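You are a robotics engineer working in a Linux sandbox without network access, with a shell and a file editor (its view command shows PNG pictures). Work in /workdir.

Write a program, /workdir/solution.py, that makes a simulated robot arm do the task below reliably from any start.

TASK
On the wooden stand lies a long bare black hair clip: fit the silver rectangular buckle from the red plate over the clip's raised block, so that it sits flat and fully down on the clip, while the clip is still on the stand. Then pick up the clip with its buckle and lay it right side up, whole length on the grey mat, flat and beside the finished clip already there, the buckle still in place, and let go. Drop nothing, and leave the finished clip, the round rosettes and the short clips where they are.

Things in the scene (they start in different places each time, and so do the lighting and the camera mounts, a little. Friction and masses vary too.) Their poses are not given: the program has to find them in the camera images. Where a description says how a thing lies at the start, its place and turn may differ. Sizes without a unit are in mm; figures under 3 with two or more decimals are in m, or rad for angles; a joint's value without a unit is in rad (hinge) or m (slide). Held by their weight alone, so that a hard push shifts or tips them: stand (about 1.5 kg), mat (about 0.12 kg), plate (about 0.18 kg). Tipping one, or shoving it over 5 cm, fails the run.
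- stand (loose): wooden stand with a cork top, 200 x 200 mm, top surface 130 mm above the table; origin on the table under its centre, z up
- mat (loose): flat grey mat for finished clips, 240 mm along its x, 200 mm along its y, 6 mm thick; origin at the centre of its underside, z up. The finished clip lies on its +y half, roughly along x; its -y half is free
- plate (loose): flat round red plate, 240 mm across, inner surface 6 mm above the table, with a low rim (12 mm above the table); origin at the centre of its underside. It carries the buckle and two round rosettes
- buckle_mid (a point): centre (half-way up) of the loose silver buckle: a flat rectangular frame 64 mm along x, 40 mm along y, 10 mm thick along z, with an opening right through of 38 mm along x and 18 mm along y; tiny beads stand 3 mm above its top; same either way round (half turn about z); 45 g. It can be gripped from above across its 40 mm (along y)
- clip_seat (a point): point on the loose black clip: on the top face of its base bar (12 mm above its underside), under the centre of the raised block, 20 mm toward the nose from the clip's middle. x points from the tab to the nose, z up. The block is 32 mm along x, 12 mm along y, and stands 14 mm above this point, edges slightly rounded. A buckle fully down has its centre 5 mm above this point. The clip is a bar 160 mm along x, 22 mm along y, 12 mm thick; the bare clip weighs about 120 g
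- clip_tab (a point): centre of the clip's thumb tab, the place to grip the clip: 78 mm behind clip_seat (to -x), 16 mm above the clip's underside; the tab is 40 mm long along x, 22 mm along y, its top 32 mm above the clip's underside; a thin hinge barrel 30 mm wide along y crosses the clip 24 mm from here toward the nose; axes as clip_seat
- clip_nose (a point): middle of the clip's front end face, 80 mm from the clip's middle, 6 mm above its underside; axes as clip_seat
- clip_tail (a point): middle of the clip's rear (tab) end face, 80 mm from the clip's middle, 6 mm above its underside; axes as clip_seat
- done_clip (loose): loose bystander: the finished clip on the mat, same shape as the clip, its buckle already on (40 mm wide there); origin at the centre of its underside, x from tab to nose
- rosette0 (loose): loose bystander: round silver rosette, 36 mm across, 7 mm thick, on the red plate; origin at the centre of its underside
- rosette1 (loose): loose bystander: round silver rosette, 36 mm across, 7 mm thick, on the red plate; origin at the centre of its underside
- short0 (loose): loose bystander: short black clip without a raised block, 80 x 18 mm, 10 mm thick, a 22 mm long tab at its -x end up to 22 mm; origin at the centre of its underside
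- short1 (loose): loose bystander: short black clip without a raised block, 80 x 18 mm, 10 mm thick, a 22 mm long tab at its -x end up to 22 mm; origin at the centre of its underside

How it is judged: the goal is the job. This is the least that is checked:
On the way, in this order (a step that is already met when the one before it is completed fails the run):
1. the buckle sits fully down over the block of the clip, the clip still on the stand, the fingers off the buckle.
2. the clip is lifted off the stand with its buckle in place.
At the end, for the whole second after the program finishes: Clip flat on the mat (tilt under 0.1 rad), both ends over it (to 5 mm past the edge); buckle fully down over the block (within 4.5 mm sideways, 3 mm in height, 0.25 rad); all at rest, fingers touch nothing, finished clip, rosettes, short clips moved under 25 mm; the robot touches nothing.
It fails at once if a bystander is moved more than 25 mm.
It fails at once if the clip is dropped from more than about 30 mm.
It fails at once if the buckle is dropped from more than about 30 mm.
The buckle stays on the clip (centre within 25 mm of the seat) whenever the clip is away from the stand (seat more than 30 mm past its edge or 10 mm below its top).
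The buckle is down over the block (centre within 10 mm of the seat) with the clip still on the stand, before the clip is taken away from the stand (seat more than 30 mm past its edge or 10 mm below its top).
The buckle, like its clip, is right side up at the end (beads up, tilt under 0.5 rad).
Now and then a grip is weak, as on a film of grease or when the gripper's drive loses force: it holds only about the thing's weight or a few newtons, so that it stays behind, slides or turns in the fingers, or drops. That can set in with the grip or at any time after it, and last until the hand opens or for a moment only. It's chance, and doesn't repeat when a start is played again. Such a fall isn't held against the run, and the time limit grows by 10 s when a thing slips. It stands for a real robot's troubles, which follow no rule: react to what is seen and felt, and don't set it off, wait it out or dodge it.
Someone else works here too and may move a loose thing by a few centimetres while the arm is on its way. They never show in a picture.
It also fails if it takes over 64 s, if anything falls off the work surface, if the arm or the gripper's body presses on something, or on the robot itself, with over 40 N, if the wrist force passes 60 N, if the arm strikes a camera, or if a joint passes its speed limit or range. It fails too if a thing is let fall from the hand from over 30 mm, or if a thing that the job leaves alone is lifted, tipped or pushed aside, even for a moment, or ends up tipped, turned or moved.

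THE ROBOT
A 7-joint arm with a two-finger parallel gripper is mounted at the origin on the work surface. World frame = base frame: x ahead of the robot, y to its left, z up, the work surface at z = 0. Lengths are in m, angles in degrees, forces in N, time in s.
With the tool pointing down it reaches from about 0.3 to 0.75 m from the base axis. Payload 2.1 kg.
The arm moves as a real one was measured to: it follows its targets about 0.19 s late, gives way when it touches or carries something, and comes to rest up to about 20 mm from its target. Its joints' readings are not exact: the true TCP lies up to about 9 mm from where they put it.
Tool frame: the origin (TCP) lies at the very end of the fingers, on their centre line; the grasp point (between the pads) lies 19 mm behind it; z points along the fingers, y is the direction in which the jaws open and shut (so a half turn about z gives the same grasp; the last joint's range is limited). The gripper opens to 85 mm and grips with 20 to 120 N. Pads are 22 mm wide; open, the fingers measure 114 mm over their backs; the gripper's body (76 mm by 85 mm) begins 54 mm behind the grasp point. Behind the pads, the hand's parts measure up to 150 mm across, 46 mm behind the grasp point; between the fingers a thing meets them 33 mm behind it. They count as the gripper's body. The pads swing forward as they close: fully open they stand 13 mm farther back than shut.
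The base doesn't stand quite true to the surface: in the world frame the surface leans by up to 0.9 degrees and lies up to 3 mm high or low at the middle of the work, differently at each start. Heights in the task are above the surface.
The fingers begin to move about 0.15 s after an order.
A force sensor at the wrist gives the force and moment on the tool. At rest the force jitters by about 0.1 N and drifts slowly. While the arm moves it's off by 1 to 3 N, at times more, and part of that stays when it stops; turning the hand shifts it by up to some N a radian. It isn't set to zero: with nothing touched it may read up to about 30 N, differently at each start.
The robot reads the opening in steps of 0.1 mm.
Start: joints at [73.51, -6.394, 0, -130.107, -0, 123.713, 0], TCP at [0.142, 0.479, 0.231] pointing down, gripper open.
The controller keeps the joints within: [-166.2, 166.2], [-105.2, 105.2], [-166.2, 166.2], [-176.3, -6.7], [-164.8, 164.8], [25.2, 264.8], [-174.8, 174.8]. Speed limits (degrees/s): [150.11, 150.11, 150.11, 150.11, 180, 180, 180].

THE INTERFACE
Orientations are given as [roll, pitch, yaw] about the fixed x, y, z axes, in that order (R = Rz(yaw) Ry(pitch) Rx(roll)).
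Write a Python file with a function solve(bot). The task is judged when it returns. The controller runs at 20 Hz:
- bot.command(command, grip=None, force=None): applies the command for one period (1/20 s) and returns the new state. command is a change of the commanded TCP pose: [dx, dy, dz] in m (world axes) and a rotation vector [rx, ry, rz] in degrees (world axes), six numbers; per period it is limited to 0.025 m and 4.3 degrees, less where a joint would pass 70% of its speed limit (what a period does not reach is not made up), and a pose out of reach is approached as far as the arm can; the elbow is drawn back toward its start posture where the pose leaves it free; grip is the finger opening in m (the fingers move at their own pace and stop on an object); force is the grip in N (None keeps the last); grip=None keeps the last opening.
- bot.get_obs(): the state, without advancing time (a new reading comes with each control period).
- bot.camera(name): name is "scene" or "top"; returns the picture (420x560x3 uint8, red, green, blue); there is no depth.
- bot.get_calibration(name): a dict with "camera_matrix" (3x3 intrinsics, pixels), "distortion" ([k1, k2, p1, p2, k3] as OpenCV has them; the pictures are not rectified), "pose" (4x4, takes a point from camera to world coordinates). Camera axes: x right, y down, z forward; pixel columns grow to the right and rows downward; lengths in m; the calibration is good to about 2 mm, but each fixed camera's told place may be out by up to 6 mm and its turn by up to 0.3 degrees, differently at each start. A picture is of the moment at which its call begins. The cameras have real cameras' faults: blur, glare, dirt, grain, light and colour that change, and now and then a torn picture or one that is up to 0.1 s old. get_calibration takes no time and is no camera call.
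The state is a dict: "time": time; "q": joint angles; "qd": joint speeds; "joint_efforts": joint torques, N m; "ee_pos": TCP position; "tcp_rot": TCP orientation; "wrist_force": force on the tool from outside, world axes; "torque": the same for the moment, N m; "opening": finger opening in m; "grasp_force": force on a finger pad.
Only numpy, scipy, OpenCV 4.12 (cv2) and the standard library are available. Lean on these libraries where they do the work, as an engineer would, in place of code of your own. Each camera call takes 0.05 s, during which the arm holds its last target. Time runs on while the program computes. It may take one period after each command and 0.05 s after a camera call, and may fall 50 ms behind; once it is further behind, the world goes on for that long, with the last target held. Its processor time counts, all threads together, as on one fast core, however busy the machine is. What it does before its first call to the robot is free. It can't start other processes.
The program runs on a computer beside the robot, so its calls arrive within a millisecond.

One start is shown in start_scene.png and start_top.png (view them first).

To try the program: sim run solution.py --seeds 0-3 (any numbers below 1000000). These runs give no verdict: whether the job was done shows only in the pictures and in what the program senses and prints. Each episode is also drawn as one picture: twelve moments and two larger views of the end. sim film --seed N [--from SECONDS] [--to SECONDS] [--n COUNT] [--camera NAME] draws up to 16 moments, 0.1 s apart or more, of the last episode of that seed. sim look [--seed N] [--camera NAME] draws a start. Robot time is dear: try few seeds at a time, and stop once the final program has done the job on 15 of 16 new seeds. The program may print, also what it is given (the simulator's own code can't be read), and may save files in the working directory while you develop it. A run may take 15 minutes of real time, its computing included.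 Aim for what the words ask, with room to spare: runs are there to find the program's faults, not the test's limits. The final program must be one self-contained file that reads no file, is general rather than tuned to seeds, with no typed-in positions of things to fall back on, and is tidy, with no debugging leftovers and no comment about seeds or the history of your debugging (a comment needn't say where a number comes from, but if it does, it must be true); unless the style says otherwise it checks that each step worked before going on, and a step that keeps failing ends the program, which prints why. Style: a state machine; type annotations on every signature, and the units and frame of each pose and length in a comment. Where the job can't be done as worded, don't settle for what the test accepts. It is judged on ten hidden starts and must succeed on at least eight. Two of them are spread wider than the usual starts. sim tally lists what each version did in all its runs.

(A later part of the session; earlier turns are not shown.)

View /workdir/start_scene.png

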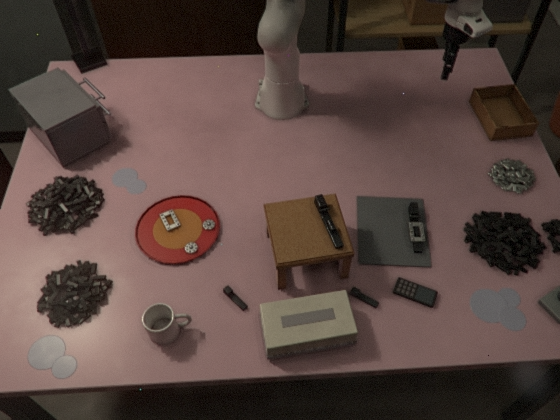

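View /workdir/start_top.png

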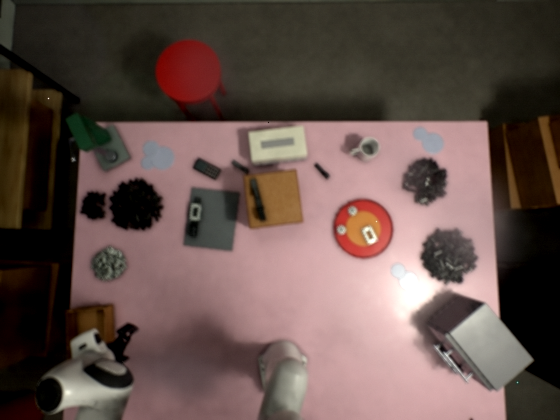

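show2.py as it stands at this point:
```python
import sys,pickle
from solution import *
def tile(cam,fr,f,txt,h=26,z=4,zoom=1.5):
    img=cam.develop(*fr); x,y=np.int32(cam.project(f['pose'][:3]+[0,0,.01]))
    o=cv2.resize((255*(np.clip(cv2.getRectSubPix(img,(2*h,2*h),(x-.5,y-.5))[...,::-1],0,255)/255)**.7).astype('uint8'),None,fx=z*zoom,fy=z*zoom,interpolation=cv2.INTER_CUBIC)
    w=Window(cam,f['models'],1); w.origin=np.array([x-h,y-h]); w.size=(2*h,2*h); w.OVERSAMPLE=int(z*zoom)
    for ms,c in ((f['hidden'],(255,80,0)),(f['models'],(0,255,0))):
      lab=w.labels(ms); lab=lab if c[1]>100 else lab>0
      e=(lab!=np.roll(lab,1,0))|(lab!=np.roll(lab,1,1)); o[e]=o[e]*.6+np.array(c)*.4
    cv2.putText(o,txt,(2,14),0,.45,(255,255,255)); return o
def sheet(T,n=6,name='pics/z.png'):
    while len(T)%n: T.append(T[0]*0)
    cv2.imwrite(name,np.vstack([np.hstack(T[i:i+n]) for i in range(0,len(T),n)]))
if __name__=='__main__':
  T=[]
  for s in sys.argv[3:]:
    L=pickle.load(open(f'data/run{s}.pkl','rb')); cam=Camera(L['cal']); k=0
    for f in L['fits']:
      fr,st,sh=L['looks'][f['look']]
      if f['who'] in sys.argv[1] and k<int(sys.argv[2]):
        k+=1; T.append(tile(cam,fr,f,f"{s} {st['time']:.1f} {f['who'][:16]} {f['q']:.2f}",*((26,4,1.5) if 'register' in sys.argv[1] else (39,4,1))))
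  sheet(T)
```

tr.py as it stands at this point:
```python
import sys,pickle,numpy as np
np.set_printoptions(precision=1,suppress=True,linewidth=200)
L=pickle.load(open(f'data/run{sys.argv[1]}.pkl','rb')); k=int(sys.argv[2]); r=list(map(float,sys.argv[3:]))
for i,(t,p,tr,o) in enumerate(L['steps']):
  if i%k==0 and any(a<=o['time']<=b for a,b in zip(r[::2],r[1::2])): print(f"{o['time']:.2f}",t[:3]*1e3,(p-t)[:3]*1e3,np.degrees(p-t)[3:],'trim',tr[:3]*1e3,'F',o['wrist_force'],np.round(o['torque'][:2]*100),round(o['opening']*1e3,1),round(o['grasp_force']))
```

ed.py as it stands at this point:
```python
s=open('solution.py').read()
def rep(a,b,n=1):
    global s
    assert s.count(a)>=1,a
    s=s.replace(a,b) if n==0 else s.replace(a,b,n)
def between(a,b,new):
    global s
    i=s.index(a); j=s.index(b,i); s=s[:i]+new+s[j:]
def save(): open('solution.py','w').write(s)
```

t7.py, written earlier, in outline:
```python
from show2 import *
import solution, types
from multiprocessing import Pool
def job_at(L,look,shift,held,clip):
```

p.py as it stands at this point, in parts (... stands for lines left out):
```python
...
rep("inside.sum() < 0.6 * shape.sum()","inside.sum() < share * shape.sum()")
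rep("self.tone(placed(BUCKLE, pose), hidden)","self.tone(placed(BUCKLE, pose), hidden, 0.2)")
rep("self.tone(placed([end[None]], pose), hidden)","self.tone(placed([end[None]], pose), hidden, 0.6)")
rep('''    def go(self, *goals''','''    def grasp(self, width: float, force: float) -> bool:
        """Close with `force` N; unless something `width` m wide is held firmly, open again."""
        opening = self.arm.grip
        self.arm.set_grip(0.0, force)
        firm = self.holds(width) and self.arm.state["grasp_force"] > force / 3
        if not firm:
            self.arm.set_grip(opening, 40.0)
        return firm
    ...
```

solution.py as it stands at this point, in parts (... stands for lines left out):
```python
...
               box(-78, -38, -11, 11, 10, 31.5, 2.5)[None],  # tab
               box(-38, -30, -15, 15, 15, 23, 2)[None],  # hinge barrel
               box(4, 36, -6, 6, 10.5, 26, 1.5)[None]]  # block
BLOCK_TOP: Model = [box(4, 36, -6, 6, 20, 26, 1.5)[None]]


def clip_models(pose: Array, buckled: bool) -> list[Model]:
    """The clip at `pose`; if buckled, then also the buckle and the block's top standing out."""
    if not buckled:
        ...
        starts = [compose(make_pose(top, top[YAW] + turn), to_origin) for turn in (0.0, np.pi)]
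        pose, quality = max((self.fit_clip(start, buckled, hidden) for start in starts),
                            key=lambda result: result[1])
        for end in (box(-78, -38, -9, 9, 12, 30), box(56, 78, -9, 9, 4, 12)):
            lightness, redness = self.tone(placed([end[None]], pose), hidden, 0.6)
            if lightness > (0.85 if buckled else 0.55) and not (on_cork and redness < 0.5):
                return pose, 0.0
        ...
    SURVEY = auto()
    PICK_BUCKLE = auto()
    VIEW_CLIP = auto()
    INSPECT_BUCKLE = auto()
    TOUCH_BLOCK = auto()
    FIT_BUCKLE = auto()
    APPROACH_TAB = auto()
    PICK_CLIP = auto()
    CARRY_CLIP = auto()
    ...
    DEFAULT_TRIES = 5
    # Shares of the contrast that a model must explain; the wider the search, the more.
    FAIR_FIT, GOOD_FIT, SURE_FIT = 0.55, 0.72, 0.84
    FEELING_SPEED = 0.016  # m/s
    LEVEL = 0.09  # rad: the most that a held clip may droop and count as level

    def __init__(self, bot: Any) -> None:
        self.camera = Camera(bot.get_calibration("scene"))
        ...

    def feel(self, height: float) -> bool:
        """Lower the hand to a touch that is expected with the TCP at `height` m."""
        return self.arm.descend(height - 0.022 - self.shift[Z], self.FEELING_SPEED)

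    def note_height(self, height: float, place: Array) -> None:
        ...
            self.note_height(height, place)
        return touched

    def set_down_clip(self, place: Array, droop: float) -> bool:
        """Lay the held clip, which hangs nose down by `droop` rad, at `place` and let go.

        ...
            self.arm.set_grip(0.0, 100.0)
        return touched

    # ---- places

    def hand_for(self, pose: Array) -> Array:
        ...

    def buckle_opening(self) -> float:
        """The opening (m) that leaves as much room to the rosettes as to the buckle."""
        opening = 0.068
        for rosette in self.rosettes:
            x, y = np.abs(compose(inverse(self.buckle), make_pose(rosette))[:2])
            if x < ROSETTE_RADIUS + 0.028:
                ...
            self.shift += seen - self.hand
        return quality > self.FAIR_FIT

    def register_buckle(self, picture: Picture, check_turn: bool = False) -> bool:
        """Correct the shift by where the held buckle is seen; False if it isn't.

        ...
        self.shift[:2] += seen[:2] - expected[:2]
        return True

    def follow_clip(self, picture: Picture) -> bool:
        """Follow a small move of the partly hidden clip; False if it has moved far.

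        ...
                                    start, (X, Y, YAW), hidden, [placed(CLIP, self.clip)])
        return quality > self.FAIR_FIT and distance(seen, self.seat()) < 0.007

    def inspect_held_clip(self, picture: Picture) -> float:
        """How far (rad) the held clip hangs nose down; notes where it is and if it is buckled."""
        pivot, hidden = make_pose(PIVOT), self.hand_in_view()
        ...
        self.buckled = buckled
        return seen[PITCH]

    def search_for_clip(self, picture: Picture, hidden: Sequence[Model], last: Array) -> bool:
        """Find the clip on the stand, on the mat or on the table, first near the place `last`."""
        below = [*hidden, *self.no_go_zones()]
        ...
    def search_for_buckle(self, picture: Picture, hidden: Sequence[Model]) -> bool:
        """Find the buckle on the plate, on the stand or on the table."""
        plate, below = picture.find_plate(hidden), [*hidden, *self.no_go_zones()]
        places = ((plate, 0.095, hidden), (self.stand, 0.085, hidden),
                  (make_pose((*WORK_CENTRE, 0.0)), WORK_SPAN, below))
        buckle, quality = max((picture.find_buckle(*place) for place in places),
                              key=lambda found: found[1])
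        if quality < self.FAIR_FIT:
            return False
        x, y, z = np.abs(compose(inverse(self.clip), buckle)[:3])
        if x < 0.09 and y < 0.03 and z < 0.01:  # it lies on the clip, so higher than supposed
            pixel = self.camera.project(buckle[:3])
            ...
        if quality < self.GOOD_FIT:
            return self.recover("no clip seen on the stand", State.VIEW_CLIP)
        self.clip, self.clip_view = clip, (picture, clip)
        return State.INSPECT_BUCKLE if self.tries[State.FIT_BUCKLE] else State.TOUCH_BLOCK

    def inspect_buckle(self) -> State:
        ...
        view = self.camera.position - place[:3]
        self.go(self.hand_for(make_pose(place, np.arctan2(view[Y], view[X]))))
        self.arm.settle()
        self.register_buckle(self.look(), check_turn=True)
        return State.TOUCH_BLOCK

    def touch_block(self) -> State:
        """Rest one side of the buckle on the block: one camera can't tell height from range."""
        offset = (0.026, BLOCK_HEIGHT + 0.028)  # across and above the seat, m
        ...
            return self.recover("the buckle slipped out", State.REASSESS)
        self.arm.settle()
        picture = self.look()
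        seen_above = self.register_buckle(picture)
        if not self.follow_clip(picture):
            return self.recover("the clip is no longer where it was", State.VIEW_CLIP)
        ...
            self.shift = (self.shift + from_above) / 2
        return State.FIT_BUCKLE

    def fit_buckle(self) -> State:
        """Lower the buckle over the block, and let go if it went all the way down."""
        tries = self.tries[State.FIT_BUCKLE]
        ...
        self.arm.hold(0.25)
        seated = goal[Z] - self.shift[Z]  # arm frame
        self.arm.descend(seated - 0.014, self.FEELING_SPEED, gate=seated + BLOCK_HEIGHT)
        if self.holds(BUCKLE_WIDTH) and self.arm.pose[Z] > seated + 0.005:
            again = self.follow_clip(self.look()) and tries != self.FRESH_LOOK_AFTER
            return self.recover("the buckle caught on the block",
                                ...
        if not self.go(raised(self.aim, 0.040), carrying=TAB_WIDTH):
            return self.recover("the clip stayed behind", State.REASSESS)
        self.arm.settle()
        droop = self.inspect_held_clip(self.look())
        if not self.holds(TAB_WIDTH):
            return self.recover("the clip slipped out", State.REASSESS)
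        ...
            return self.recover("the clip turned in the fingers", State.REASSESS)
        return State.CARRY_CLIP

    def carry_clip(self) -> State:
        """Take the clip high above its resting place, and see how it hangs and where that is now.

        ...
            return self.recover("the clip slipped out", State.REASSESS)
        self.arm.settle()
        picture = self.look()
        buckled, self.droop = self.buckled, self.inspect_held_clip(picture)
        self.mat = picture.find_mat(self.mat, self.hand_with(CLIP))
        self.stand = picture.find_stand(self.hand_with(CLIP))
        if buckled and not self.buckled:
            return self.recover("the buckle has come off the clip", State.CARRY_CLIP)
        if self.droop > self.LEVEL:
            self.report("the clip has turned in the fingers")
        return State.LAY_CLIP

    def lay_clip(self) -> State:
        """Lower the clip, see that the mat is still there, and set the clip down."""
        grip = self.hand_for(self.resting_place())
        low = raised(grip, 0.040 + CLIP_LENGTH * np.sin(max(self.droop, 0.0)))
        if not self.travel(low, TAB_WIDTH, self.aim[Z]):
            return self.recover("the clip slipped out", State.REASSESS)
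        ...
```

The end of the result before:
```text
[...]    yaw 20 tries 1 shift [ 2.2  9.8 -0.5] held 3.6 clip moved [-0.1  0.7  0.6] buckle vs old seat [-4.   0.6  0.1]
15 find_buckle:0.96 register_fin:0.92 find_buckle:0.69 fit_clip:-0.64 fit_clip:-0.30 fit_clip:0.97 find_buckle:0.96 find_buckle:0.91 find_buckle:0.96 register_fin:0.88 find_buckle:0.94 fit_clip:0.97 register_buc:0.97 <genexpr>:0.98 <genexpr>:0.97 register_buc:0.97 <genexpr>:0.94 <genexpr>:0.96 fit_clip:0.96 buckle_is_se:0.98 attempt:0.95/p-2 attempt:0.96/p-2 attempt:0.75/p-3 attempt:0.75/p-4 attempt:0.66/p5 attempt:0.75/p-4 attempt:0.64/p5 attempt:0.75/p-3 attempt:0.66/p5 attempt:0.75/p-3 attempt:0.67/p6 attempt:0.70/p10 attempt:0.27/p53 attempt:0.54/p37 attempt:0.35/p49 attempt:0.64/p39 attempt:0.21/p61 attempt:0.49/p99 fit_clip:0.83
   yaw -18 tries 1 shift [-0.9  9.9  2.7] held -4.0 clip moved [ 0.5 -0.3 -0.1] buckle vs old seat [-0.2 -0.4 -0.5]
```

View /workdir/pics/film_34_14.png

```bash
cd /workdir && python3 - <<'E'
from show2 import *
T=[]
for s,sel in ((14,lambda f:f['who']=='attempt' and f['q']>.7),(15,lambda f:f['who']=='attempt' and f['q']>.7),(12,lambda f:f['who']=='attempt' and f['q']>.7),(13,lambda f:f['who']=='attempt' and f['q']>.7),(11,lambda f:f['who']=='attempt' and f['q']>.7)):
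    L=pickle.load(open(f'data/run{s}.pkl','rb')); cam=Camera(L['cal']); best={}
    for f in L['fits']:
        if sel(f) and f['q']>best.get(f['look'],{'q':0})['q']: best[f['look']]=f
    for k,f in best.items():
        fr,st,sh=L['looks'][k]; g=dict(f); g['pose']=compose(f['pose'],make_pose((.04,0,0))); T.append(tile(cam,fr,g,f"{s} {st['time']:.1f} {f['q']:.2f} p{np.degrees(f['pose'][4]):.0f}",50,4,1))
sheet(T,4)
E
python3 tr.py 14 4 29.5 46
```

View /workdir/pics/z.png

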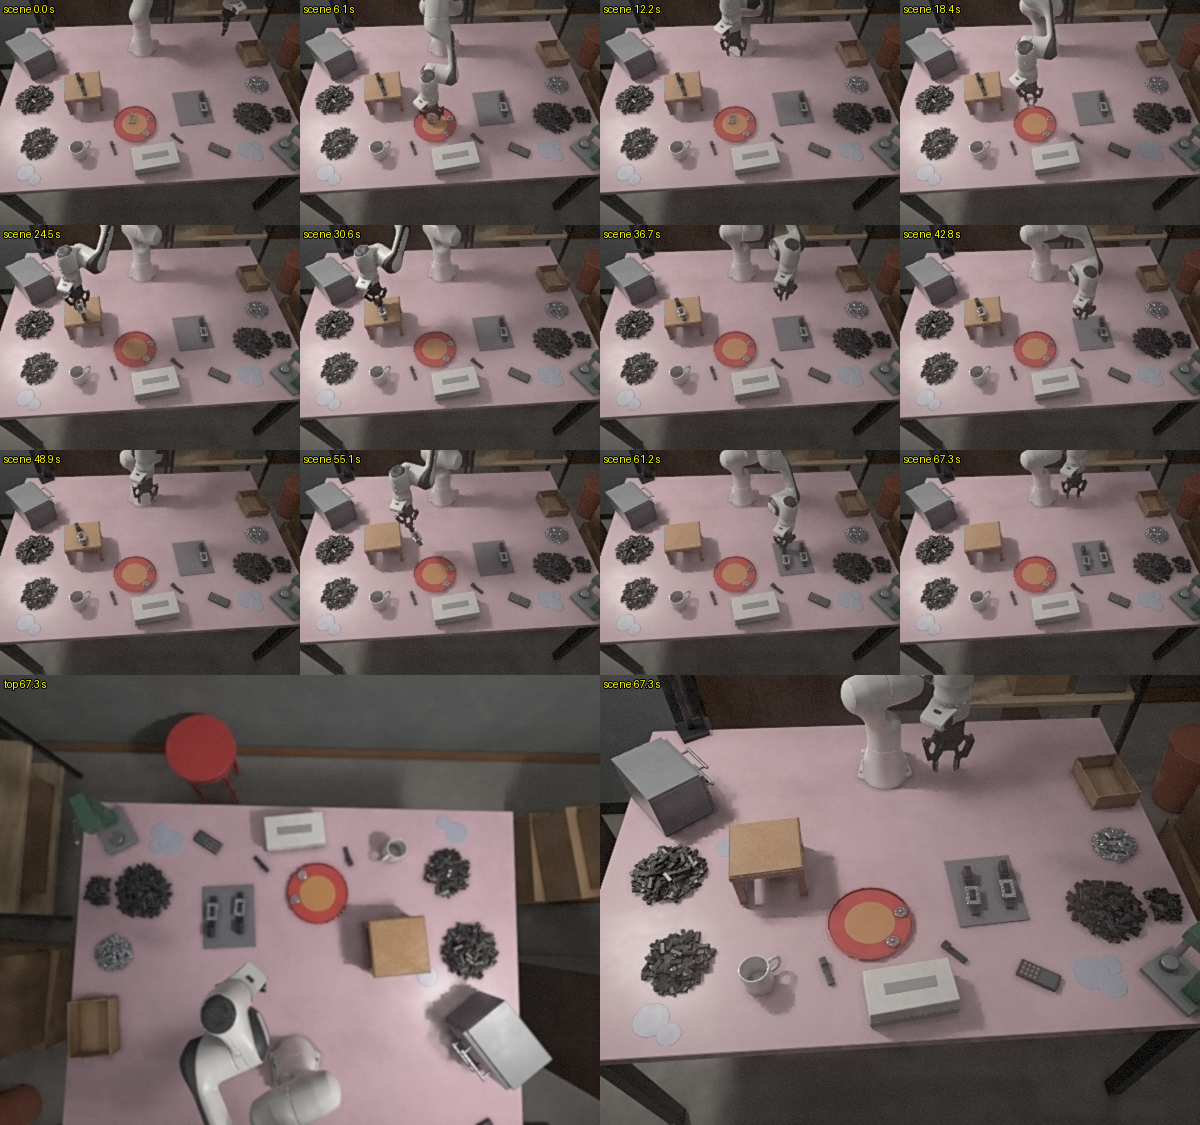

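```text
29.63 [ 367.8 -380.3  144.5] [0.4 0.8 6.2] [-0.  -0.1 -0.1] trim [-2.1 -2.7  0. ] F [ 4.2  3.  -1.7] [-0.  4.] 56.0 0
29.83 [ 367.8 -380.3  138.9] [-1.1  0.8  6.6] [-0.1 -0.1  0. ] trim [-1.9 -3.3  0. ] F [ 4.1  3.5 -2. ] [-3.  4.] 56.0 0
30.03 [ 367.8 -380.3  133.3] [-1.   0.5  6.6] [-0.1 -0.   0.1] trim [-1.1 -3.7  0. ] F [ 4.2  3.2 -1.9] [-3.  3.] 56.0 0
30.23 [ 367.8 -380.3  131.9] [-0.3  0.1  2.5] [-0.   0.   0.1] trim [-0.9 -3.8  0. ] F [ 3.8  3.1 -2.2] [-3.  3.] 56.0 0
30.43 [ 367.8 -380.3  131.9] [-0.3  0.2 -0. ] [0.1 0.1 0.1] trim [-0.9 -3.8  0. ] F [ 4.   3.4 -2. ] [-3.  1.] 27.7 0
30.63 [ 367.8 -380.3  131.9] [-0.  -0.3  0.4] [-0.   0.   0.2] trim [-0.9 -3.8  0. ] F [3.8 3.6 0.2] [ 5. 14.] 20.6 99
30.83 [ 367.8 -380.3  131.9] [-0.1 -0.2  0.2] [-0.   0.   0.2] trim [-0.9 -3.8  0. ] F [ 3.9  3.6 -0.7] [-1. 10.] 21.9 11
31.03 [ 367.8 -380.3  131.9] [-0.1 -0.2  0.1] [-0.   0.   0.2] trim [-0.9 -3.8  0. ] F [ 4.2  3.2 -1.3] [-6.  3.] 21.9 6
31.23 [ 367.8 -380.3  131.9] [-0.1 -0.2  0.2] [-0.   0.   0.2] trim [-0.9 -3.8  0. ] F [ 4.3  3.2 -1.1] [-7.  3.] 21.9 6
31.43 [ 367.8 -380.3  131.9] [-0.1 -0.2  0.1] [-0.   0.   0.2] trim [-0.9 -3.8  0. ] F [ 4.4  3.2 -1.5] [-10.   1.] 22.0 4
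31.63 [ 367.8 -380.3  151.9] [ -0.1  -0.2 -19.8] [-0.   0.   0.2] trim [-0.9 -3.8  0. ] F [ 4.4  3.2 -2.4] [-9.  1.] 22.0 4
31.83 [ 367.8 -380.3  171.9] [  2.2  -2.  -31.6] [-0.5 -0.2  0.3] trim [-0.9 -3.8  0. ] F [ 4.3  4.1 -4.4] [1. 5.] 22.0 1
32.03 [ 367.8 -380.3  171.9] [  4.2  -3.4 -12. ] [-1.  -0.5  0.3] trim [-0.9 -3.8  0. ] F [ 4.2  3.4 -2.4] [1. 2.] 22.0 1
32.23 [ 367.8 -380.3  171.9] [ 4.  -3.6 -6.3] [-1.3 -0.6  0.3] trim [-0.9 -3.8  0. ] F [ 4.   3.1 -1.6] [-0.  4.] 22.0 0
32.73 [ 368.3 -375.1  175.5] [ 3.5 -8.7 -9.8] [-1.3 -0.6  0.3] trim [-0.9 -3.8  0. ] F [ 4.   3.4 -2.2] [-1.  6.] 22.0 0
32.93 [ 371.2 -344.6  175.5] [  2.8 -34.9  -8.1] [-1.1 -0.6  1.1] trim [-0.9 -3.8  0. ] F [ 4.4  2.3 -2. ] [-9.  7.] 22.0 0
33.13 [ 376.4 -291.9  175.5] [  3.5 -61.5  -8.2] [-0.7 -0.5  2. ] trim [-0.9 -3.8  0. ] F [ 4.1  1.9 -2. ] [-13.   4.] 22.0 0
33.33 [ 383.1 -223.   175.5] [  5.3 -74.   -8.1] [-0.1 -0.   2.3] trim [-0.9 -3.8  0. ] F [ 3.7  2.1 -1.8] [-6.  1.] 22.0 0
33.53 [ 390.8 -143.9  175.5] [  6.5 -78.2  -6.1] [-0.   0.5  2.7] trim [-0.9 -3.8  0. ] F [ 2.9  2.9 -1.7] [-7. -0.] 22.0 0
33.73 [398.8 -60.7 175.5] [  6.1 -76.7  -4.3] [-0.2  0.5  2.9] trim [-0.9 -3.8  0. ] F [ 4.4  3.  -1.8] [-1.  0.] 22.0 0
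33.93 [406.8  20.7 175.5] [  3.6 -72.   -2.9] [-0.7  0.2  2.9] trim [-0.9 -3.8  0. ] F [ 5.5  2.8 -2.9] [1. 2.] 22.0 0
34.13 [413.9  94.2 175.5] [ -2.1 -65.3  -3. ] [-1.3  0.1  2.8] trim [-0.9 -3.8  0. ] F [ 5.4  4.4 -2.5] [6. 1.] 22.0 0
34.33 [419.7 153.8 175.5] [ -9.1 -57.3  -1.1] [-2.1 -0.3  2.6] trim [-0.9 -3.8  0. ] F [ 3.5  3.7 -2.6] [5. 5.] 22.0 0
34.53 [423.6 193.6 175.5] [ -9.8 -39.5   1.8] [-1.7 -1.   2.2] trim [-0.9 -3.8  0. ] F [ 3.7  2.7 -1.1] [7. 4.] 22.0 0
34.73 [424.9 207.4 175.5] [ -6.7 -16.8   0.9] [-1.2 -1.   1.9] trim [-0.9 -3.8  0. ] F [ 4.4  3.2 -1.2] [8. 3.] 22.0 0
34.93 [424.9 207.4 175.5] [-3.7 -3.  -2.2] [-0.7 -0.6  1.9] trim [-0.9 -3.8  0. ] F [ 4.1  3.9 -1.9] [5. 2.] 22.0 0
35.13 [424.9 207.4 175.5] [-1.8 -4.5 -3.2] [-0.5 -0.4  1.8] trim [-0.9 -3.8  0. ] F [ 3.9  3.1 -2. ] [-3.  0.] 22.0 0
36.45 [427.5 205.4 182.7] [-4.3 -2.4 -9.6] [-0.5 -0.5  4.2] trim [-0.9 -3.8  0. ] F [ 3.8  3.3 -2. ] [-1.  4.] 22.0 0
36.65 [435.8 199.3 205.6] [ -9.2   2.  -26.3] [-0.4 -0.3  8.2] trim [-0.9 -3.8  0. ] F [ 3.5  3.7 -2.8] [-0.  6.] 22.0 0
36.85 [436.7 198.6 208. ] [  0.6  -1.5 -10.8] [-0.2 -0.2  3.3] trim [-0.9 -3.8  0. ] F [ 4.6  3.6 -1.3] [-4. -3.] 22.0 0
37.05 [436.7 198.6 208. ] [ 3.5 -2.3 -5.3] [-0.1 -0.4  2. ] trim [-0.9 -3.8  0. ] F [ 4.4  3.2 -2. ] [-3.  1.] 22.0 0
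37.40 [459.9 200.3 198.4] [-20.   -3.6   4.8] [-0.3 -0.4  1.9] trim [-0.9 -3.8  0. ] F [ 3.9  3.4 -1.7] [-0.  6.] 22.0 0
37.60 [511.6 203.9 176.9] [-56.5 -11.6  24.5] [-1.2 -0.6  1.9] trim [-0.9 -3.8  0. ] F [ 3.   3.1 -1.5] [-2. 14.] 22.0 0
37.80 [565.1 207.6 154.7] [-65.  -14.8  34. ] [-1.4 -0.6  2. ] trim [-0.9 -3.8  0. ] F [ 4.   3.1 -1.4] [-0.  5.] 22.0 0
38.00 [593.7 209.6 142.8] [-40.1 -13.4  19.4] [-0.9 -0.1  1.8] trim [-0.9 -3.8  0. ] F [ 5.5  3.2 -1.2] [-2. -8.] 22.0 0
38.20 [594.2 209.7 140.2] [-9.1 -8.8 -1.9] [-0.4  0.5  1.3] trim [ 0.  -2.8  0. ] F [ 5.7  3.1 -2.6] [ -1. -13.] 22.0 0
38.40 [594.2 209.7 137. ] [-3.3 -4.9 -4.2] [-0.4  0.5  1.4] trim [ 2.  -0.9  0. ] F [ 4.3  3.1 -2.1] [-1. -3.] 22.0 0
38.60 [594.2 209.7 133.8] [-2.2 -3.2  0. ] [-0.7  0.3  1.5] trim [3.7 1.  0. ] F [ 4.1  3.4 -1.6] [-2. -0.] 22.0 0
38.80 [594.2 209.7 130.6] [-0.7 -3.4  2.8] [-0.9 -0.   1.3] trim [4.8 2.9 0. ] F [ 4.3  3.2 -2. ] [-1.  0.] 22.0 0
39.00 [594.2 209.7 127.4] [ 0.3 -2.1  3.4] [-0.6 -0.1  1. ] trim [5.  4.8 0. ] F [ 4.   2.7 -1.9] [-2. -0.] 22.0 0
39.20 [594.2 209.7 124.2] [ 0.3 -0.3  2.8] [-0.3 -0.1  0.6] trim [4.8 5.6 0. ] F [ 4.3  3.2 -1.7] [-2.  2.] 22.0 0
39.40 [594.2 209.7 121. ] [0.5 0.6 2.8] [-0.  -0.   0.2] trim [4.5 5.5 0. ] F [ 4.3  2.9 -1.9] [-2. -1.] 22.0 0
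39.60 [594.2 209.7 117.8] [0.9 0.6 3.1] [ 0.1  0.  -0.1] trim [4.1 5.1 0. ] F [ 4.4  3.2 -1.7] [-3. -0.] 22.0 0
39.80 [594.2 209.7 114.6] [1.3 0.6 3.4] [ 0.   0.  -0.2] trim [3.5 4.7 0. ] F [ 4.3  3.2 -1.7] [-2. -1.] 22.0 0
40.00 [594.2 209.7 111.4] [1.6 0.8 3.6] [-0.   0.  -0.3] trim [2.5 4.3 0. ] F [ 4.1  3.5 -1.9] [-4.  2.] 22.0 0
40.20 [594.2 209.7 108.2] [1.9 1.  3.9] [-0.  -0.  -0.4] trim [1.5 3.8 0. ] F [ 4.1  3.  -1.8] [-2.  0.] 22.0 0
40.40 [594.2 209.7 105. ] [1.7 1.  4. ] [-0.1 -0.  -0.4] trim [0.2 3.1 0. ] F [ 4.   3.2 -1.9] [-4.  1.] 22.0 0
40.60 [594.2 209.7 101.8] [0.6 0.5 3.8] [-0.1 -0.  -0.5] trim [-0.6  2.6  0. ] F [ 4.1  3.3 -1.7] [-2.  1.] 22.0 0
40.80 [594.2 209.7  98.6] [-0.3  0.2  4. ] [-0.1 -0.  -0.6] trim [-0.8  2.4  0. ] F [ 4.3  3.  -1.9] [-2. -0.] 22.0 0
41.00 [580.2 208.7 112.7] [ 12.6   1.1 -12.6] [-0.   0.1 -0.4] trim [-0.8  2.4  0. ] F [ 4.4  3.1 -1.8] [-5. -1.] 22.0 0
41.20 [566.9 207.7 126.3] [ 19.8   4.1 -21.8] [ 0.1  0.1 -0.3] trim [-0.8  2.4  0. ] F [ 4.8  3.4 -2.7] [-2. -1.] 22.0 0
41.40 [549.2 206.5 123.8] [26.5  6.3 -5.3] [ 0.2 -0.4 -0.1] trim [-0.8  2.4  0. ] F [ 4.4  3.5 -1.6] [-2. -2.] 22.0 0
41.60 [538.2 205.7 121.9] [18.1  4.7 -2.2] [0.1 0.1 0.2] trim [-0.8  2.4  0. ] F [ 3.9  2.9 -1.4] [-2.  4.] 22.0 0
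41.80 [517.9 204.3 114.7] [23.3  4.5  1. ] [0.  0.3 0.4] trim [-0.8  2.4  0. ] F [ 4.7  3.3 -1.6] [-3. -4.] 22.0 0
42.00 [508.9 203.7 110.2] [15.8  3.7 -2. ] [0.  0.3 0.7] trim [-0.8  2.4  0. ] F [ 3.5  3.6 -2. ] [-3.  4.] 22.0 0
42.20 [491.1 202.5  99.6] [20.9  3.8  3.1] [0.1 0.3 1. ] trim [-0.8  2.4  0. ] F [ 4.5  3.2 -1.7] [ 0. -2.] 22.0 0
42.40 [481.9 201.8  91.3] [15.1  3.   2.2] [0.1 0.4 1.3] trim [-0.8  2.4  0. ] F [ 4.2  3.3 -2. ] [-4.  2.] 22.0 0
42.60 [470.3 201.   80.7] [15.2  2.8  3.6] [0.2 0.3 1.4] trim [-0.8  2.4  0. ] F [ 4.3  3.4 -1.4] [-3. -1.] 22.0 0
42.80 [459.8 200.3  66.3] [13.6  2.5  6.8] [0.1 0.4 1.5] trim [-0.8  2.4  0. ] F [ 4.4  3.2 -2.3] [-2. -0.] 22.0 0
43.00 [453.5 199.8  57.1] [9.2 1.8 4.9] [0.2 0.2 1.4] trim [-0.8  2.4  0. ] F [ 4.2  2.8 -1.9] [-3.  1.] 22.0 0
43.20 [444.5 199.2  37.4] [ 8.8  1.1 15.7] [0.2 0.1 1.4] trim [-0.8  2.4  0. ] F [ 4.2  2.5 -1.9] [-4. -1.] 22.0 0
43.40 [442.8 199.1  31.7] [2.  0.2 8.5] [ 0.3 -0.   1.4] trim [-1.2  2.3  0. ] F [ 4.2  3.2 -2.8] [-3.  3.] 22.0 0
43.60 [442.8 199.1  27.7] [-1.7 -0.3  3.6] [0.3 0.2 1.2] trim [-1.2  2.4  0. ] F [ 4.4  3.1 -1.9] [-2.  1.] 22.0 0
43.80 [442.8 199.1  23.7] [-1.6 -0.1  4.6] [0.2 0.1 0.7] trim [-0.1  2.5  0. ] F [ 4.2  3.2 -1.8] [-3.  0.] 22.0 0
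44.00 [442.8 199.1  19.7] [-1.5  0.2  5.5] [0.2 0.  0.2] trim [0.9 2.5 0. ] F [ 4.1  3.  -1.8] [-2.  1.] 22.0 0
44.20 [442.8 199.1  15.7] [-1.7 -0.   5.4] [ 0.1  0.  -0.1] trim [1.8 2.4 0. ] F [ 4.3  3.  -2.2] [-2.  0.] 22.0 0
44.40 [442.8 199.1  11.7] [-2.1 -0.5  5.3] [ 0.1  0.  -0.2] trim [3.  2.6 0. ] F [ 4.2  3.3 -2. ] [-3. -1.] 22.0 0
44.60 [442.8 199.1   7.7] [-2.3 -0.8  5.3] [ 0.1  0.  -0.2] trim [4.4 3.  0. ] F [ 3.9  3.3 -1.9] [-2.  0.] 22.0 0
44.80 [442.8 199.1   3.7] [-1.6 -0.4  5.7] [ 0.1  0.  -0.2] trim [5.8 3.5 0. ] F [ 4.1  3.2 -1.7] [-1.  1.] 22.0 0
45.00 [442.8 199.1  -0.3] [-0.3  0.2  5.8] [ 0.1  0.  -0.2] trim [6.5 3.6 0. ] F [ 4.   3.5 -1.4] [-2.  1.] 22.0 0
45.20 [442.8 199.1   4.9] [ 0.8  0.5 -0. ] [ 0.  -0.  -0.2] trim [6.5 3.5 0. ] F [3.1 3.  2.1] [-22.  31.] 22.0 2
45.40 [442.8 199.1   4.9] [1.5 0.8 0.4] [ 0.  -0.1 -0.2] trim [6.5 3.5 0. ] F [ 4.2  3.3 -1.6] [-1.  1.] 28.0 0
45.60 [442.8 199.1   4.9] [1.7 1.  0.5] [ 0.  -0.2 -0.1] trim [6.5 3.5 0. ] F [ 4.2  3.3 -1.6] [-1.  1.] 45.0 0
45.80 [442.8 199.1  30.6] [  2.5   1.3 -24.8] [ 0.1 -0.2 -0.1] trim [6.5 3.5 0. ] F [ 4.   3.5 -1.7] [-4.  5.] 45.0 0
46.00 [442.8 199.1  90.8] [  8.4   3.6 -69.9] [ 0.1 -0.6 -0.1] trim [6.5 3.5 0. ] F [ 3.8  3.2 -3.3] [-3.  3.] 45.0 0
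```

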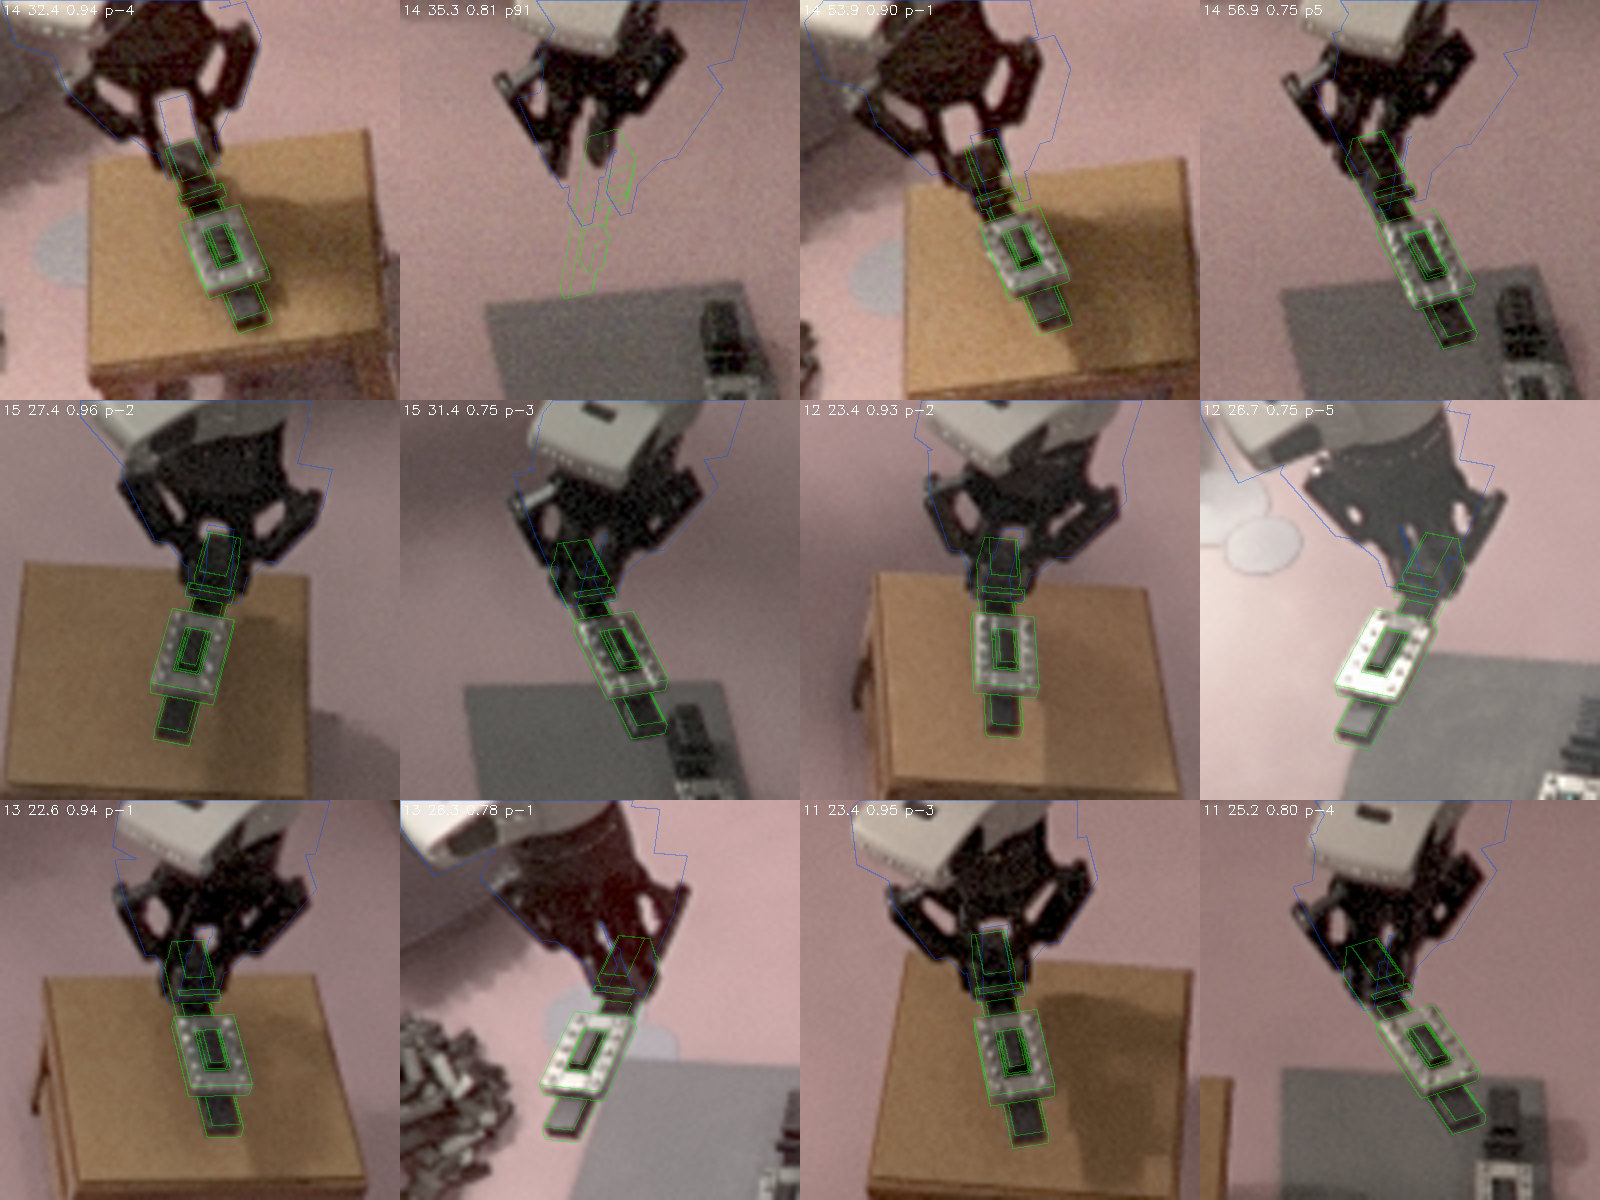

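```bash
cd /workdir && cat > p.py <<'E'
from ed import *
rep('''BLOCK_TOP: Model = [box(4, 36, -6, 6, 20, 26, 1.5)[None]]
''','''BLOCK_TOP: Model = [box(4, 36, -6, 6, 20, 26, 1.5)[None]]
TAB_END: Model = [box(-78, -38, -9, 9, 12, 30)[None]]
NOSE_END: Model = [box(56, 78, -9, 9, 4, 12)[None]]
''')
rep('''        for end in (box(-78, -38, -9, 9, 12, 30), box(56, 78, -9, 9, 4, 12)):
            lightness, redness = self.tone(placed([end[None]], pose), hidden, 0.6)''','''        for end in (TAB_END, NOSE_END):
            lightness, redness = self.tone(placed(end, pose), hidden, 0.6)''')
rep("    INSPECT_BUCKLE = auto()\n    TOUCH_BLOCK = auto()\n","    TOUCH_BLOCK = auto()\n    PUT_DOWN_BUCKLE = auto()\n")
# grip firmness
rep('''    def grasp(self''','''    def holds_firmly(self, width: float) -> bool:
        return self.holds(width) and self.arm.state["grasp_force"] > self.arm.grip_force / 3

    def grasp(self''')
rep('''        firm = self.holds(width) and self.arm.state["grasp_force"] > force / 3
''','''        firm = self.holds_firmly(width)
''')
between('''    def set_down_clip(''','''    # ---- places''','''    def press_and_release(self, place: Array, opening: float) -> bool:
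        """Press the loosely held thing flat at `place` and open to `opening` m.

        If nothing is felt there, the grip is tightened again and the answer is False.
        """
        floor = self.hand_for(place)[Z] - self.REACH_BELOW - self.shift[Z]  # arm frame
        touched = self.arm.descend(floor, 0.02, contact=4.0)
        if touched:
            self.arm.set_grip(opening, 40.0)
        else:
            self.arm.set_grip(0.0, 100.0)
        return touched

    def set_down_clip(self, place: Array, droop: float) -> bool:
        """Lay the held clip, which hangs nose down by `droop` rad, at `place` and let go.

        After the first touch the grip is eased, so that the clip turns flat as the hand goes on.
        """
        def with_nose_resting(angle: float) -> Array:
            nose = np.array([CLIP_LENGTH / 2, 0.0, 0.0]) - PIVOT
            swing = nose - Rotation.from_euler("y", angle).apply(nose)
            return self.hand_for(place) + make_pose(rotation(place).apply(swing))

        first = with_nose_resting(max(droop, 0.0))
        self.go(raised(first, 0.018))
        self.feel(first[Z])
        self.arm.loosen(12.0)
        for angle in np.arange(droop - 0.2, 0.12, -0.2):
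            self.go(with_nose_resting(angle))
        self.clip = place
        return self.press_and_release(place, 0.045)

''')
rep("return self.arm.descend(height - 0.022 - self.shift[Z], self.FEELING_SPEED)","return self.arm.descend(height - self.REACH_BELOW - self.shift[Z], self.FEELING_SPEED)")
rep("    FEELING_SPEED = 0.016  # m/s\n","    FEELING_SPEED = 0.016  # m/s\n    REACH_BELOW = 0.022  # m: how far past its expected height a touch is still sought\n")
rep('''        opening = 0.068
''','''        opening = 0.068 if self.buckle[Z] < STAND_TOP / 2 else 0.058  # the clip may be close
''')
between('''    def register_buckle(''','''    def follow_clip''','''    def register_buckle(self, picture: Picture) -> bool:
        """Correct the shift by where the held buckle is seen; False if it isn't seen level."""
        before = self.shift.copy()
        guess = compose(self.hand, self.held)
        expected = picture.snap(picture.buckle_likeness, BUCKLE, guess, self.hand_in_view()[1:])
        self.shift += expected - guess
        far, near, body = self.hand_in_view()
        seen, quality = picture.fit(picture.buckle_colours, lambda pose: [placed(BUCKLE, pose)],
                                    expected, (X, Y), [near, body], [placed(CLIP, self.clip), far])
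        # If a fresh grip has not made the fit good, then it is the light that spoils it.
        if quality < (self.FAIR_FIT if self.tries[State.PUT_DOWN_BUCKLE] else self.GOOD_FIT):
            self.shift = before
            return False
        self.shift[:2] += seen[:2] - expected[:2]
        return True

''')
between('''    def inspect_held_clip(''','''    def search_for_clip''','''    def inspect_held_clip(self, picture: Picture, leeway: float) -> float | None:
        """How far (rad) the held clip hangs nose down; notes where it is and if it is buckled.

        None if it isn't seen within `leeway` m of the fingers.
        """
        pivot, hidden = make_pose(PIVOT), self.hand_in_view()
        expected = compose(compose(self.hand, self.held), pivot)
        blackness = -np.log(picture.total)

        def attempt(droop: float, buckled: bool, span: float) -> tuple[float, Array, bool]:
            start = compose(make_pose(expected, expected[YAW], droop), inverse(pivot))
            start, _ = picture.snap_clip(blackness, start, buckled, span, hidden)
            seen, quality = picture.fit(
                picture.clip_colours, lambda p: clip_models(compose(p, inverse(pivot)), buckled),
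                compose(start, pivot), (X, Y, PITCH), hidden)
            nose = placed(NOSE_END, compose(seen, inverse(pivot)))
            phantom = seen[PITCH] > 0.3 and picture.tone(nose, hidden, 0.6)[0] > 0.8
            return 0.0 if phantom or distance(seen, expected) > leeway else quality, seen, buckled

        fits = [attempt(0.0, self.buckled, 0.0), attempt(0.0, self.buckled, 0.016)]
        if max(quality for quality, _, _ in fits) < self.GOOD_FIT + 0.08:
            fits += [attempt(droop, buckled, 0.012) for droop in np.arange(0.0, 1.6, 0.25)
                     for buckled in {self.buckled, False}]
        quality, seen, buckled = max(fits, key=lambda fit: fit[0] - 0.05 * (fit[2] != self.buckled))
        if quality < self.GOOD_FIT:
            return None
        self.shift[:2] += seen[:2] - expected[:2]
        self.buckled = buckled
        return seen[PITCH]

''')
between('''        places = ((plate, 0.095, hidden), (self.stand''','''        x, y, z = np.abs(compose(inverse(self.clip), buckle)''','''        for surface, span, cover, needed in (
                (plate, 0.095, hidden, self.GOOD_FIT), (self.stand, 0.085, hidden, self.GOOD_FIT),
                (make_pose((*WORK_CENTRE, 0.0)), WORK_SPAN, below, self.SURE_FIT)):
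            buckle, quality = picture.find_buckle(surface, span, cover)
            if quality > needed:
                break
        else:
            return False
''')
between('''        return State.INSPECT_BUCKLE if''','''    def touch_block''','''        return State.TOUCH_BLOCK

''')
between('''        seen_above = self.register_buckle(picture)''','''    def fit_buckle''','''        if not self.register_buckle(picture):
            return self.recover("the buckle is askew in the fingers", State.PUT_DOWN_BUCKLE)
        if not self.follow_clip(picture):
            return self.recover("the clip is no longer where it was", State.VIEW_CLIP)
        on_block = self.seat(0.0, side * 0.012, BLOCK_HEIGHT)
        self.go(self.hand_for(raised(on_block, 0.018)))
        touched = self.feel(self.hand_for(on_block)[Z])
        if not self.holds(BUCKLE_WIDTH):
            return self.recover("the buckle slipped out", State.REASSESS)
        if not touched:
            return self.recover("the block was not felt", State.PUT_DOWN_BUCKLE)
        self.note_height(self.hand[Z] + on_block[Z] - compose(self.hand, self.held)[Z], on_block)
        picture, from_above = self.look(), self.shift.copy()
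        if not self.register_buckle(picture):
            return self.recover("the buckle is askew in the fingers", State.PUT_DOWN_BUCKLE)
        if not self.follow_clip(picture):
            return self.recover("the clip is no longer where it was", State.VIEW_CLIP)
        if distance(from_above, self.shift) < 0.005:
            self.shift = (self.shift + from_above) / 2
        return State.FIT_BUCKLE

    def put_down_buckle(self) -> State:
        """Lay the buckle flat on the stand beside the clip, to grip it afresh."""
        along, across = compose(inverse(self.clip), self.stand)[:2]
        beside = compose(self.clip, make_pose((along, np.copysign(0.064, across), 0.0)))
        self.buckle, self.rosettes = make_pose(beside, self.seat()[YAW]), []
        grip = self.hand_for(self.buckle)
        if not self.travel(raised(grip, 0.045), BUCKLE_WIDTH, grip[Z] + 0.075):
            return self.recover("the buckle slipped out", State.REASSESS)
        self.feel(grip[Z])
        self.arm.loosen(8.0)
        if not self.press_and_release(self.buckle, self.buckle_opening()):
            return self.recover("no surface under the buckle", State.VIEW_CLIP)
        return State.PICK_BUCKLE

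''')
rep("self.arm.pose[Z] > seated + 0.005:","self.arm.pose[Z] > seated + BLOCK_HEIGHT / 2:")
between('''        droop = self.inspect_held_clip(self.look())''','''    def carry_clip''','''        droop = self.inspect_held_clip(self.look(), 0.014)
        if not self.holds(TAB_WIDTH):
            return self.recover("the clip slipped out", State.REASSESS)
        if droop is None or droop > self.LEVEL or not self.holds_firmly(TAB_WIDTH):
            if not self.set_down_clip(self.clip, droop or 0.0):
                return self.recover("no surface under the clip", State.CARRY_CLIP)
            return self.recover("the clip has slipped in the fingers", State.APPROACH_TAB)
        return State.CARRY_CLIP

''')
rep('''        buckled, self.droop = self.buckled, self.inspect_held_clip(picture)
''','''        buckled, droop = self.buckled, self.inspect_held_clip(picture, 0.030)
        self.droop = max(droop or 0.0, 0.0)
''')
rep('''        if self.droop > self.LEVEL:
            self.report("the clip has turned in the fingers")''','''        if droop is None:
            self.report("the held clip is not clear in the picture; going by touch")
        elif droop > 2 * self.LEVEL:
            self.report("the clip has turned in the fingers")''')
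rep("np.sin(max(self.droop, 0.0)))","np.sin(self.droop))")
save()
E
python3 p.py; cat > t19.py <<'E'
from t7 import *
def setup(p0):
  j=Job.__new__(Job); j.stand=p0.find_stand(); j.mat=p0.find_mat(); f,q=p0.find_clip(j.mat,.09,True); j.finished=compose(inverse(j.mat),f); return j
def one(s):
    L=pickle.load(open(f'data/run{s}.pkl','rb')); cam=Camera(L['cal']); p=Picture(cam,cam.develop(*L['looks'][0][0])); j=setup(p); pl=p.find_plate()
    b,_=p.find_buckle(pl,.095); m=[placed([box(-40,40,-28,28,0,12)[None]],b)]
    neg=[p.find_buckle(pl,.095,m)[1],p.find_buckle(j.stand,.085)[1],p.find_buckle(make_pose((*WORK_CENTRE,0)),WORK_SPAN,m+j.no_go_zones())[1]]
    pe=Picture(cam,cam.develop(*L['looks'][-1][0])); neg.append(pe.find_buckle(pl,.095)[1])
    e=[e for e in L['ev'] if e[0]=='fit_buckle'][0]; out=[]
    for f in [f for f in L['fits'] if f['who']=='register_buckle'][:2]:
      r=[]
      for pitch in (0,.25,-.25,.5,-.5,1.0):
        held=e[3].copy(); held[4]=pitch; k,p=job_at(L,f['look'],e[2],held,e[4]); k.tries=Counter(); qs=[]
        fit=p.fit; p.fit=lambda *a:(x:=fit(*a),qs.append(x[1]))[0]; k.register_buckle(p); r.append(qs[0])
      out.append(np.round(r,2).tolist())
    return s,np.round(neg,2).tolist(),out
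for r in Pool(4).map(one,range(2,16)): print(*r)
E
OMP_NUM_THREADS=1 python3 t19.py
```

```text
2 [0.0, 0.0, 0.0, 0.0] [[0.93, 0.87, 0.87, 0.81, 0.76, 0.72], [0.92, 0.9, 0.86, 0.87, 0.82, 0.84]]
3 [0.0, 0.0, 0.65, 0.0] [[0.82, 0.78, 0.8, 0.73, 0.76, 0.61], [0.82, 0.78, 0.79, 0.75, 0.75, 0.62]]
4 [0.0, 0.0, 0.0, 0.0] [[0.84, 0.85, 0.83, 0.83, 0.84, 0.78], [0.91, 0.91, 0.85, 0.9, 0.84, 0.84]]
5 [0.0, 0.0, 0.0, 0.0] [[0.95, 0.9, 0.8, 0.83, 0.82, 0.83], [0.94, 0.89, 0.84, 0.81, 0.81, 0.81]]
6 [0.0, 0.0, 0.0, 0.0] [[0.95, 0.89, 0.88, 0.85, 0.78, 0.84], [0.96, 0.92, 0.92, 0.88, 0.87, 0.88]]
7 [0.0, -0.15, 0.0, 0.0] [[0.92, 0.86, 0.77, 0.81, 0.7, 0.71], [0.96, 0.93, 0.91, 0.92, 0.89, 0.86]]
8 [0.54, 0.0, 0.55, 0.48] [[0.94, 0.9, 0.86, 0.84, 0.74, 0.82], [0.94, 0.89, 0.87, 0.85, 0.76, 0.83]]
9 [0.0, 0.0, 0.0, 0.0] [[0.8, 0.84, 0.8, 0.79, 0.72, 0.76], [0.79, 0.86, 0.7, 0.84, 0.67, 0.8]]
10 [0.0, 0.0, 0.0, 0.0] [[0.94, 0.88, 0.87, 0.83, 0.81, 0.8], [0.95, 0.88, 0.89, 0.75, 0.86, 0.75]]
11 [0.0, 0.0, 0.89, 0.0] [[0.96, 0.96, 0.84, 0.94, 0.76, 0.94], [0.95, 0.94, 0.92, 0.92, 0.9, 0.92]]
12 [0.0, 0.0, 0.0, 0.0] [[0.96, 0.9, 0.87, 0.85, 0.91, 0.84], [0.96, 0.9, 0.9, 0.83, 0.8, 0.8]]
13 [0.0, 0.0, 0.0, 0.0] [[0.95, 0.93, 0.87, 0.86, 0.89, 0.79], [0.97, 0.92, 0.9, 0.86, 0.8, 0.81]]
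14 [0.0, 0.0, 0.0, 0.0] [[0.95, 0.89, 0.85, 0.75, 0.78, 0.76], [0.92, 0.87, 0.82, 0.8, 0.67, 0.81]]
15 [0.0, 0.0, 0.0, 0.0] [[0.96, 0.92, 0.86, 0.9, 0.9, 0.88], [0.97, 0.95, 0.9, 0.88, 0.81, 0.92]]
```

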